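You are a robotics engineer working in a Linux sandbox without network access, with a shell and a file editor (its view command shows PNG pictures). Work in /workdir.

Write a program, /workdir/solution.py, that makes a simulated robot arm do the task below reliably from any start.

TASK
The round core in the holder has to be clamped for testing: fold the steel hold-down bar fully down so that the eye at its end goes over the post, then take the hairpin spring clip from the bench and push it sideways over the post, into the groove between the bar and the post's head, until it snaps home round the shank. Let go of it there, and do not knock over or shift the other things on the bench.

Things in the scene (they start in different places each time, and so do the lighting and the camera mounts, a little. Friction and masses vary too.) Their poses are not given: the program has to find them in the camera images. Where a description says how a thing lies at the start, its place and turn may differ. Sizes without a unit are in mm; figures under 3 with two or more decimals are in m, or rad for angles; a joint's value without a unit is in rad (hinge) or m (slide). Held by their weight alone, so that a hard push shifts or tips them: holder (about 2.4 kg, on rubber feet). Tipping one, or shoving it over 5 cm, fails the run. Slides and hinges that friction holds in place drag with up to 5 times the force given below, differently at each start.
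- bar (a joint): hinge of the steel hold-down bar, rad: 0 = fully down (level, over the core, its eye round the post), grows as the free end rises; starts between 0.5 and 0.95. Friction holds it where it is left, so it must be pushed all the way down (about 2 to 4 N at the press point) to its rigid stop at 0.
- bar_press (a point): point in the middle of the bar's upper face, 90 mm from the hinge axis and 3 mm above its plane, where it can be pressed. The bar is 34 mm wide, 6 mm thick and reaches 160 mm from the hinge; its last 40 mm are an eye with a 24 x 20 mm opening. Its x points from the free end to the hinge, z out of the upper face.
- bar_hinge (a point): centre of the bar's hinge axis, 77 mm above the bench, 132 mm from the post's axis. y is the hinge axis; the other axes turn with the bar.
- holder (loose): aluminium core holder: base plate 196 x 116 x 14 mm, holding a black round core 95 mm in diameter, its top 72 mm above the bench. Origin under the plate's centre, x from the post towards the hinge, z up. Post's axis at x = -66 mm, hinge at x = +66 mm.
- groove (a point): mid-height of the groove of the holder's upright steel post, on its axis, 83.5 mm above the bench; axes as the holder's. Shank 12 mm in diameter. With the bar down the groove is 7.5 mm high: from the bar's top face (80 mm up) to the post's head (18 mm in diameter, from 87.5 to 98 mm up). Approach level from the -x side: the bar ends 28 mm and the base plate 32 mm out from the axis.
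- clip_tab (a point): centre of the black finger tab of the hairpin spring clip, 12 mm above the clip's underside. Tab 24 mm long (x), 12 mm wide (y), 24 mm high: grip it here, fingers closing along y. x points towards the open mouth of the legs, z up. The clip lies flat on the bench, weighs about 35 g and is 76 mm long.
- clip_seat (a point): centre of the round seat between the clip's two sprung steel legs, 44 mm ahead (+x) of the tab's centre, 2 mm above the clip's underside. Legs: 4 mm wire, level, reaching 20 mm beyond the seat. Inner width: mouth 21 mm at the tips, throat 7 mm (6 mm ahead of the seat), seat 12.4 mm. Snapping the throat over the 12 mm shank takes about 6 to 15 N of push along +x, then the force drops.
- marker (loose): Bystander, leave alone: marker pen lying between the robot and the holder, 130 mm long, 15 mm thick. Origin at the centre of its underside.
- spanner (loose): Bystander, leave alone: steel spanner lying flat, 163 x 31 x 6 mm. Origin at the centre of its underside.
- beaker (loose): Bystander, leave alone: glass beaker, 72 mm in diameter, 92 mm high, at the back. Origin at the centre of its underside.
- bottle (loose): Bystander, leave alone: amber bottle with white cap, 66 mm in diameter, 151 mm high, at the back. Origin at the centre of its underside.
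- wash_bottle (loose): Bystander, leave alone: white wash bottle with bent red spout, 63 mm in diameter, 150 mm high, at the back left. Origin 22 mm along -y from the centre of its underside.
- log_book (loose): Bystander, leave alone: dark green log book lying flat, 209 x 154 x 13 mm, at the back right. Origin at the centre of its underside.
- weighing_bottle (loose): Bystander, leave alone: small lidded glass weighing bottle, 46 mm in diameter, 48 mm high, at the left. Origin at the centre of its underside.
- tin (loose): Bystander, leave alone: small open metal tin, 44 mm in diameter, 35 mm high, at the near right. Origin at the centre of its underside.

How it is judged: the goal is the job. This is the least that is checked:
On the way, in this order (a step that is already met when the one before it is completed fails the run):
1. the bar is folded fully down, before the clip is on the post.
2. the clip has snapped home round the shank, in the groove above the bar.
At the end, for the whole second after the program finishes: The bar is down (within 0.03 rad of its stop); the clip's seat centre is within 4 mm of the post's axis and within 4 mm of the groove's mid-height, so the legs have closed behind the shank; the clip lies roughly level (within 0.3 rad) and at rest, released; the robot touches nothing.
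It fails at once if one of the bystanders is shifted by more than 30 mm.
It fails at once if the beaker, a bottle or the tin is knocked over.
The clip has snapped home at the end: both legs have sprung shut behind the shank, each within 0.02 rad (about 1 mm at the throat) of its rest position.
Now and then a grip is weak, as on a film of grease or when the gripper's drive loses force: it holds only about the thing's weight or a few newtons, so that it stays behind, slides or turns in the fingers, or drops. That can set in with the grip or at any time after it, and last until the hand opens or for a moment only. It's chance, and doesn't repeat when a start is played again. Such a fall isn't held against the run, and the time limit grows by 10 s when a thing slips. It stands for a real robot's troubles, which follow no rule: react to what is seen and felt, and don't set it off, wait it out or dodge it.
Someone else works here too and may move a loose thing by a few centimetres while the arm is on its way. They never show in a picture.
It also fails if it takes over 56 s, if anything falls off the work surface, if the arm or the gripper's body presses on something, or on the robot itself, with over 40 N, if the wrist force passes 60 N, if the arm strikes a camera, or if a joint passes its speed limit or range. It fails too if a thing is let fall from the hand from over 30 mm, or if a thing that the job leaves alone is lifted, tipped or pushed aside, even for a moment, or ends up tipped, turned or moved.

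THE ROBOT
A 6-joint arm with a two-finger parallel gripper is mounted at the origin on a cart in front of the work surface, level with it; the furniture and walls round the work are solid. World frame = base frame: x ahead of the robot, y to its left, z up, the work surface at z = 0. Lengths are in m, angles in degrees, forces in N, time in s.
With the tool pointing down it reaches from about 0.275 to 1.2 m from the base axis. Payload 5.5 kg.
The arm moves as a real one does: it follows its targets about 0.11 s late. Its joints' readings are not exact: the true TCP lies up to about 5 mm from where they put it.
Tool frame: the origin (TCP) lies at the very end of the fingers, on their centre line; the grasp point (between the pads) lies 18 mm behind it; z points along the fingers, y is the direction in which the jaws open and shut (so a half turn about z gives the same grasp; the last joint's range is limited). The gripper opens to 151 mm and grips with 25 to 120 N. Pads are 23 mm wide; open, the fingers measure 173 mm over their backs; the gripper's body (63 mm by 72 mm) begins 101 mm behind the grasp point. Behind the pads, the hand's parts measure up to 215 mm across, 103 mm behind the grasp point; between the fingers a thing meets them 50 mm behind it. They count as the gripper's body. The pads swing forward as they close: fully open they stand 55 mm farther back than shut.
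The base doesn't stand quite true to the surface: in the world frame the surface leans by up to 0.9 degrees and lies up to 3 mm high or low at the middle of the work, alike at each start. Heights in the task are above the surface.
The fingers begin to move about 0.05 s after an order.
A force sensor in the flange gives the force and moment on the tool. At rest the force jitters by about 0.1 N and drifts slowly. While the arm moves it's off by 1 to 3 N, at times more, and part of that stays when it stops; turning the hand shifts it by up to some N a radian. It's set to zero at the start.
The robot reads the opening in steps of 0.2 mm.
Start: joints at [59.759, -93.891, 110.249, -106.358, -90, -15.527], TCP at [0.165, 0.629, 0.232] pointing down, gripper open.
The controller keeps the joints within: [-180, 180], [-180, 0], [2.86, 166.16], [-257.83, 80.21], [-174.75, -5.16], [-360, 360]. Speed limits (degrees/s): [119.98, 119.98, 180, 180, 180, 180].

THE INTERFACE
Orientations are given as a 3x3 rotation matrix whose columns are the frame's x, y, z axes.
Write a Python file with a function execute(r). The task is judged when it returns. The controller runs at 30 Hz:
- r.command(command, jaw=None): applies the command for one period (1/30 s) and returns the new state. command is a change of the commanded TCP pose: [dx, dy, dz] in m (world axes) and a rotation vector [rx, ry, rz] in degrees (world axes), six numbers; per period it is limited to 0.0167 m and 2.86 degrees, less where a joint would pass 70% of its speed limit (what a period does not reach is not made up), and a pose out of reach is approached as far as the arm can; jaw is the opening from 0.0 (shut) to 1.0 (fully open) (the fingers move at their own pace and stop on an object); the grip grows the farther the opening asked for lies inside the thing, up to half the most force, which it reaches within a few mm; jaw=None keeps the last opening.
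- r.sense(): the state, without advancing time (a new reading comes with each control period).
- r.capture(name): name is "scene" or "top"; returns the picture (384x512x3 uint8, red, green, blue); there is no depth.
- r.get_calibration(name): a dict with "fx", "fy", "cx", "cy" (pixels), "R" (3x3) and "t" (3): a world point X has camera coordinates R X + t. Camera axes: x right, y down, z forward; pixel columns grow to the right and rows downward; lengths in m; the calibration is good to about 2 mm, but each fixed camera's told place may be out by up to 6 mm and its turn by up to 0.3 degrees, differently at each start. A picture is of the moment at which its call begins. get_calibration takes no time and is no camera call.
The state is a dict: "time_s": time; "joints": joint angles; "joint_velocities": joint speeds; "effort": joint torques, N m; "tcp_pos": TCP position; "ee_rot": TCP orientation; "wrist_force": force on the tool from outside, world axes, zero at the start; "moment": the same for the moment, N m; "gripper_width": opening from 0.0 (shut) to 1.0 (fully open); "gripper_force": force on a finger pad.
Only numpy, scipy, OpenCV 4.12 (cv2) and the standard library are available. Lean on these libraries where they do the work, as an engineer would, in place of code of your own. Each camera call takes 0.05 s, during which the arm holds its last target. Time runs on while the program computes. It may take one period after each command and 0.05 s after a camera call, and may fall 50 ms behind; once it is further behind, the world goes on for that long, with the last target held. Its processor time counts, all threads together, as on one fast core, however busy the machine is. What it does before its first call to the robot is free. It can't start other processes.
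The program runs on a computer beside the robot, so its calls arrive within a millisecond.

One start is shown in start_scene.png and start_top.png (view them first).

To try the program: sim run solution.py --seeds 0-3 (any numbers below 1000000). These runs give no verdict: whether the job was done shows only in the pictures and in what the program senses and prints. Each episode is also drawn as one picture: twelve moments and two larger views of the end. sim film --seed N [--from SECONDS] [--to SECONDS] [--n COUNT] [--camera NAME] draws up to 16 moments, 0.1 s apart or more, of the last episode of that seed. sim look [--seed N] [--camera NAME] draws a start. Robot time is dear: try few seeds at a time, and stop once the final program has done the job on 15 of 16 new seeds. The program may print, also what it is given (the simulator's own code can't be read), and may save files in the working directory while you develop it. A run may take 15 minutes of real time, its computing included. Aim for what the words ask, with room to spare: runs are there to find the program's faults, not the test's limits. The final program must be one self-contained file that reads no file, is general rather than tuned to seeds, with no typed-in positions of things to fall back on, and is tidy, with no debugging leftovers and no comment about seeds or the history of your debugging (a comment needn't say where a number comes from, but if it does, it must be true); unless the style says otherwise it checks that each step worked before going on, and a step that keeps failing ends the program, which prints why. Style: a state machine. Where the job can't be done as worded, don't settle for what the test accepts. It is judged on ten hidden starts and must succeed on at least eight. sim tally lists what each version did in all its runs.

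View /workdir/start_scene.png

View /workdir/start_top.png

```bash
cd /workdir; ls -la; sim --help; sim run --help; sim look --help; sim film --help; nproc; python3 -c "import cv2,scipy,numpy;print(cv2.__version__,scipy.__version__,numpy.__version__)"
```

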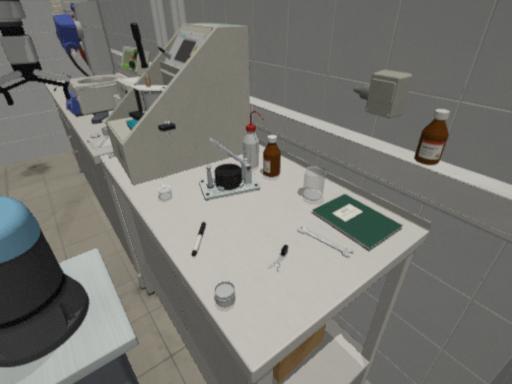

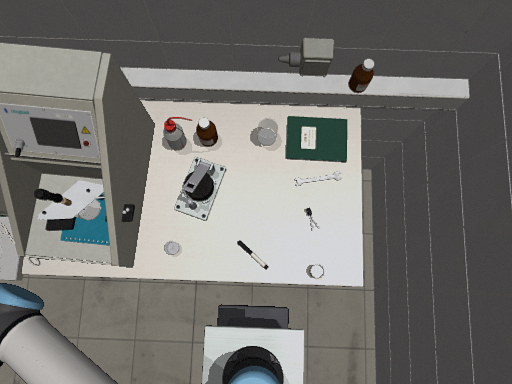

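```text
total 568
drwxr-xr-x  3 agent agent   4096 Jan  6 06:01 .
drwxr-xr-x 23 root  root    4096 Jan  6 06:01 ..
drwxr-xr-x  2 agent agent   4096 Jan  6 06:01 pics
-rw-r--r--  1 agent agent 277208 Jan  1  1970 start_scene.png
-rw-r--r--  1 agent agent 287386 Jan  1  1970 start_top.png
usage: sim [-h] {run,look,film,tally} ...

positional arguments:
  {run,look,film,tally}

options:
  -h, --help            show this help message and exit
usage: sim run [-h] [--seeds SEEDS] [--film] program

positional arguments:
  program

options:
  -h, --help     show this help message and exit
  --seeds SEEDS
  --film
usage: sim look [-h] [--seed SEED] [--camera CAMERA]

options:
  -h, --help       show this help message and exit
  --seed SEED
  --camera CAMERA
usage: sim film [-h] [--seed SEED] [--from START] [--to STOP] [--n N]
                [--camera CAMERA]

options:
  -h, --help       show this help message and exit
  --seed SEED
  --from START
  --to STOP
  --n N
  --camera CAMERA
4
4.12.0 1.16.1 2.3.5
```

```bash
cd /workdir; mkdir -p data; cat > grab.py <<'E'
import numpy as np, cv2, pickle, time
def execute(r):
    s=r.sense()
    d={'s':s}
    for n in ('scene','top'):
        d[n]=[r.capture(n) for _ in range(3)]
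        d[n+'_cal']=r.get_calibration(n)
    k=int(time.time()*1000)
    pickle.dump(d,open(f'data/g{k}.pkl','wb'))
    print(s); print(d['scene_cal'],d['top_cal'])
E
sim run grab.py --seeds 0-3; ls data pics; sim tally
```

```bash
cd /workdir; python3 -c "
import cv2,numpy as np
a=cv2.imread('start_scene.png');b=cv2.imread('start_top.png')
f=lambda i,x,y,w,h,s:cv2.resize(i[y:y+h,x:x+w],None,fx=s,fy=s,interpolation=cv2.INTER_CUBIC)
cv2.imwrite('z.png',np.vstack([np.hstack([f(a,185,125,90,80,8),f(b,155,148,90,80,8)]),np.hstack([f(a,255,238,45,40,16),f(b,290,198,45,40,16)])]))"
```

View /workdir/z.png

```text
seed 0: ran (1.6 s)
  peaks (forces smoothed over 0.04 s; joint_speed as a share of its limit): {'wrist_N': 0.03, 'joint_speed': 0.0}
  printed:
    {'time_s': 0.0, 'joints': array([  59.7593047 ,  -93.89068959,  110.24890993, -106.358089  ,
            -90.00013031,  -15.52766001]), 'joint_velocities': array([ 0.08716302, -0.05037052, -0.17999719, -0.0876893 , -0.16543867,
            0.00805979]), 'effort': array([ 3.30764443e-01, -4.06325070e+01, -4.71193211e+01, -4.51760654e+00,
            2.61486125e-02,  6.15606837e-03]), 'tcp_pos': array([0.16510031, 0.62869525, 0.23200745]), 'ee_rot': array([[ 2.53978000e-01,  9.67209996e-01,  8.10403434e-07],
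           [ 9.67209996e-01, -2.53978000e-01, -3.12578642e-06],
           [-2.81746722e-06,  1.57771128e-06, -1.00000000e+00]]), 'wrist_force': array([0., 0., 0.]), 'moment': array([-6.06161435e-05, -8.52888504e-04,  5.15921126e-04]), 'gripper_force': 0.0, 'gripper_width': 0.9994827586206897}
    {'fx': 292.6845295934202, 'fy': 292.6845295934202, 'cx': 254.32940763582513, 'cy': 190.09753299681503, 'R': array([[ 0.80855449, -0.58794547, -0.02365906],
           [-0.30877815, -0.38972457, -0.86762366],
           [ 0.50089489,  0.70882641, -0.49665827]]), 't': array([-0.45673856,  0.26914188,  0.61822091])} {'fx': 421.6904994067257, 'fy': 421.6904994067257, 'cx': 251.632270896545, 'cy': 192.34616912599668, 'R': array([[-4.23896938e-03, -9.99990555e-01,  9.59784346e-04],
           [-9.75675410e-01,  3.92552489e-03, -2.19185048e-01],
           [ 2.19179210e-01, -1.86555669e-03, -9.75682835e-01]]), 't': array([0.02243601, 0.59816607, 1.298283  ])}
seed 1: ran (1.6 s)
  peaks (forces smoothed over 0.04 s; joint_speed as a share of its limit): {'wrist_N': 0.03, 'joint_speed': 0.0}
  printed:
    {'time_s': 0.0, 'joints': array([  59.75954539,  -93.89046901,  110.24857427, -106.35832858,
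            -90.00006232,  -15.52702337]), 'joint_velocities': array([-0.03744295,  0.037468  , -0.15342089, -0.02019499,  0.18130088,
            0.16528392]), 'effort': array([ 3.34127841e-01, -4.06528454e+01, -4.71116447e+01, -4.51530319e+00,
            4.32877359e-02,  1.43954715e-02]), 'tcp_pos': array([0.16509985, 0.62870063, 0.23200946]), 'ee_rot': array([[ 2.53984684e-01,  9.67208240e-01,  2.90270752e-06],
           [ 9.67208240e-01, -2.53984684e-01,  2.81955872e-06],
           [ 3.46434368e-06,  2.09139790e-06, -1.00000000e+00]]), 'wrist_force': array([0., 0., 0.]), 'moment': array([0.00988546, 0.00658993, 0.00372495]), 'gripper_force': 0.0, 'gripper_width': 0.9994827586206897}
    {'fx': 292.6845295934202, 'fy': 292.6845295934202, 'cx': 254.32940763582513, 'cy': 190.09753299681503, 'R': array([[ 0.80741326, -0.58998253,  0.00210755],
           [-0.29085184, -0.40114456, -0.86861283],
           [ 0.51331182,  0.70071653, -0.49548694]]), 't': array([-0.47365425,  0.27471248,  0.59114424])} {'fx': 421.6904994067257, 'fy': 421.6904994067257, 'cx': 251.632270896545, 'cy': 192.34616912599668, 'R': array([[-0.01899599, -0.99981523,  0.00294397],
           [-0.98057079,  0.01805519, -0.19533286],
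           [ 0.19524362, -0.00659731, -0.98073259]]), 't': array([0.01339441, 0.565096  , 1.30817686])}
seed 2: ran (1.6 s)
  peaks (forces smoothed over 0.04 s; joint_speed as a share of its limit): {'wrist_N': 0.03, 'joint_speed': 0.0}
  printed:
    {'time_s': 0.0, 'joints': array([  59.75986936,  -93.89046077,  110.24872907, -106.35811145,
            -90.00032418,  -15.52683028]), 'joint_velocities': array([-0.05991334, -0.07503387,  0.11503617,  0.05231752,  0.09399031,
           -0.1244352 ]), 'effort': array([ 3.30820162e-01, -4.06665171e+01, -4.71199272e+01, -4.51791574e+00,
            2.75559645e-02, -1.12203089e-02]), 'tcp_pos': array([0.16509636, 0.62869804, 0.23200711]), 'ee_rot': array([[ 2.53982475e-01,  9.67208821e-01,  3.50944877e-06],
           [ 9.67208821e-01, -2.53982475e-01, -5.21459029e-06],
           [-4.15225924e-06,  4.71878435e-06, -1.00000000e+00]]), 'wrist_force': array([0., 0., 0.]), 'moment': array([-0.00015175,  0.00143614,  0.00108299]), 'gripper_force': 0.0, 'gripper_width': 0.9994827586206897}
    {'fx': 292.6845295934202, 'fy': 292.6845295934202, 'cx': 254.32940763582513, 'cy': 190.09753299681503, 'R': array([[ 0.81204105, -0.58353661,  0.00862273],
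           [-0.28899227, -0.414906  , -0.86274937],
           [ 0.50702347,  0.69809601, -0.50555828]]), 't': array([-0.46810289,  0.25448016,  0.62253373])} {'fx': 421.6904994067257, 'fy': 421.6904994067257, 'cx': 251.632270896545, 'cy': 192.34616912599668, 'R': array([[-0.02449239, -0.99966638, -0.00820112],
           [-0.97650934,  0.02568016, -0.21393932],
           [ 0.21407855,  0.00276859, -0.97681252]]), 't': array([0.0229356 , 0.58249096, 1.3280876 ])}
seed 3: ran (1.6 s)
  peaks (forces smoothed over 0.04 s; joint_speed as a share of its limit): {'wrist_N': 0.03, 'joint_speed': 0.0}
  printed:
    {'time_s': 0.0, 'joints': array([  59.75963592,  -93.89050408,  110.24848867, -106.3581388 ,
            -89.99973838,  -15.5271502 ]), 'joint_velocities': array([-0.08958798,  0.09573454,  0.02016982,  0.08818629, -0.05078928,
           -0.08212015]), 'effort': array([ 3.17838817e-01, -4.06894870e+01, -4.71234214e+01, -4.50051506e+00,
            3.48749619e-02, -2.27215956e-03]), 'tcp_pos': array([0.16509665, 0.62870158, 0.23201044]), 'ee_rot': array([[ 2.53981015e-01,  9.67209204e-01, -2.58931450e-06],
           [ 9.67209204e-01, -2.53981015e-01,  4.62486642e-06],
           [ 3.81557664e-06, -3.67903709e-06, -1.00000000e+00]]), 'wrist_force': array([0., 0., 0.]), 'moment': array([-0.00778228,  0.00121892,  0.00593263]), 'gripper_force': 0.0, 'gripper_width': 0.9994827586206897}
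    {'fx': 292.6845295934202, 'fy': 292.6845295934202, 'cx': 254.32940763582513, 'cy': 190.09753299681503, 'R': array([[ 0.83072962, -0.5559399 ,  0.02862046],
           [-0.25465656, -0.42524036, -0.86851636],
           [ 0.49501347,  0.71421388, -0.49483351]]), 't': array([-0.46637679,  0.25776826,  0.61720778])} {'fx': 421.6904994067257, 'fy': 421.6904994067257, 'cx': 251.632270896545, 'cy': 192.34616912599668, 'R': array([[-0.01223109, -0.99991031, -0.00545684],
           [-0.97929918,  0.01308132, -0.20199503],
           [ 0.20204829,  0.00287326, -0.97937134]]), 't': array([0.01527286, 0.5803165 , 1.32718169])}
4 run
data:
g1799215349192.pkl
g1799215349285.pkl
g1799215349408.pkl
g1799215349520.pkl

pics:
version 1, grab.py: 4 runs, on seeds 0-3; peak wrist force 0 N, highest fall 0 mm, largest shift of a thing to be left alone 0 mm
The program as it stands hasn't run.
```

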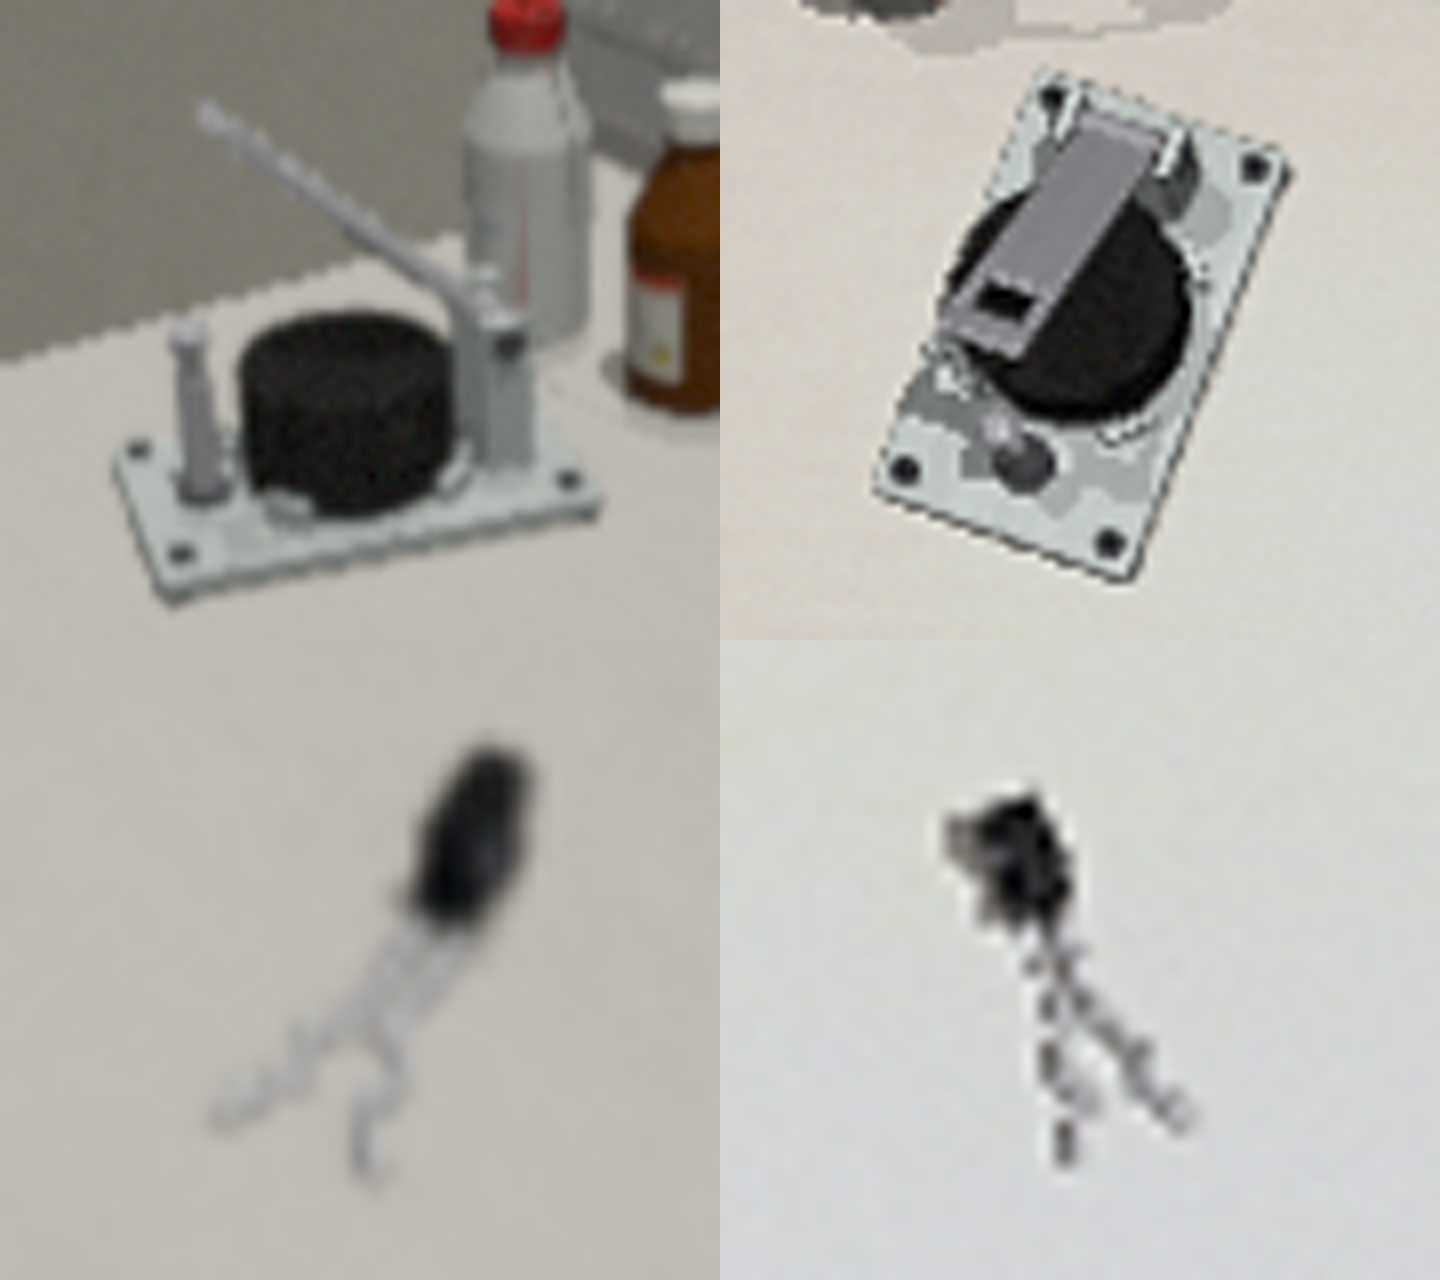

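```bash
cd /workdir; sim look --seed 5; sim look --seed 5 --camera top; sim look --seed 5 --camera foo; ls pics; sim run grab.py --seeds 4-15 | grep seed; cat > mont.py <<'E'
import glob,pickle,cv2,numpy as np
fs=sorted(glob.glob('data/g*.pkl'))
D=[pickle.load(open(f,'rb')) for f in fs]
T=[cv2.resize(d['top'][0][90:300,120:380,::-1],None,fx=1.8,fy=1.8,interpolation=cv2.INTER_CUBIC) for d in D]
cv2.imwrite('z.png',np.vstack([np.hstack(T[i:i+4]) for i in range(0,16,4)]))
T=[cv2.resize(d['scene'][0][100:330,110:420,::-1],None,fx=1.5,fy=1.5,interpolation=cv2.INTER_CUBIC) for d in D]
cv2.imwrite('z2.png',np.vstack([np.hstack(T[i:i+4]) for i in range(0,16,4)]))
print(np.std(D[0]['top'][0].astype(float)-D[0]['top'][1]))
E
python3 mont.py
```

View /workdir/z.png

View /workdir/z2.png

```text
picture: /workdir/pics/look_1.png
picture: /workdir/pics/look_2.png
look_1.png
look_2.png
seed 4: ran (1.6 s)
seed 5: ran (1.6 s)
seed 6: ran (1.6 s)
seed 7: ran (1.6 s)
seed 8: ran (1.6 s)
seed 9: ran (1.6 s)
seed 10: ran (1.6 s)
seed 11: ran (1.6 s)
seed 12: ran (1.6 s)
seed 13: ran (1.6 s)
seed 14: ran (1.6 s)
seed 15: ran (1.6 s)
2.0817068123639957
refused: cameras: scene, top
```

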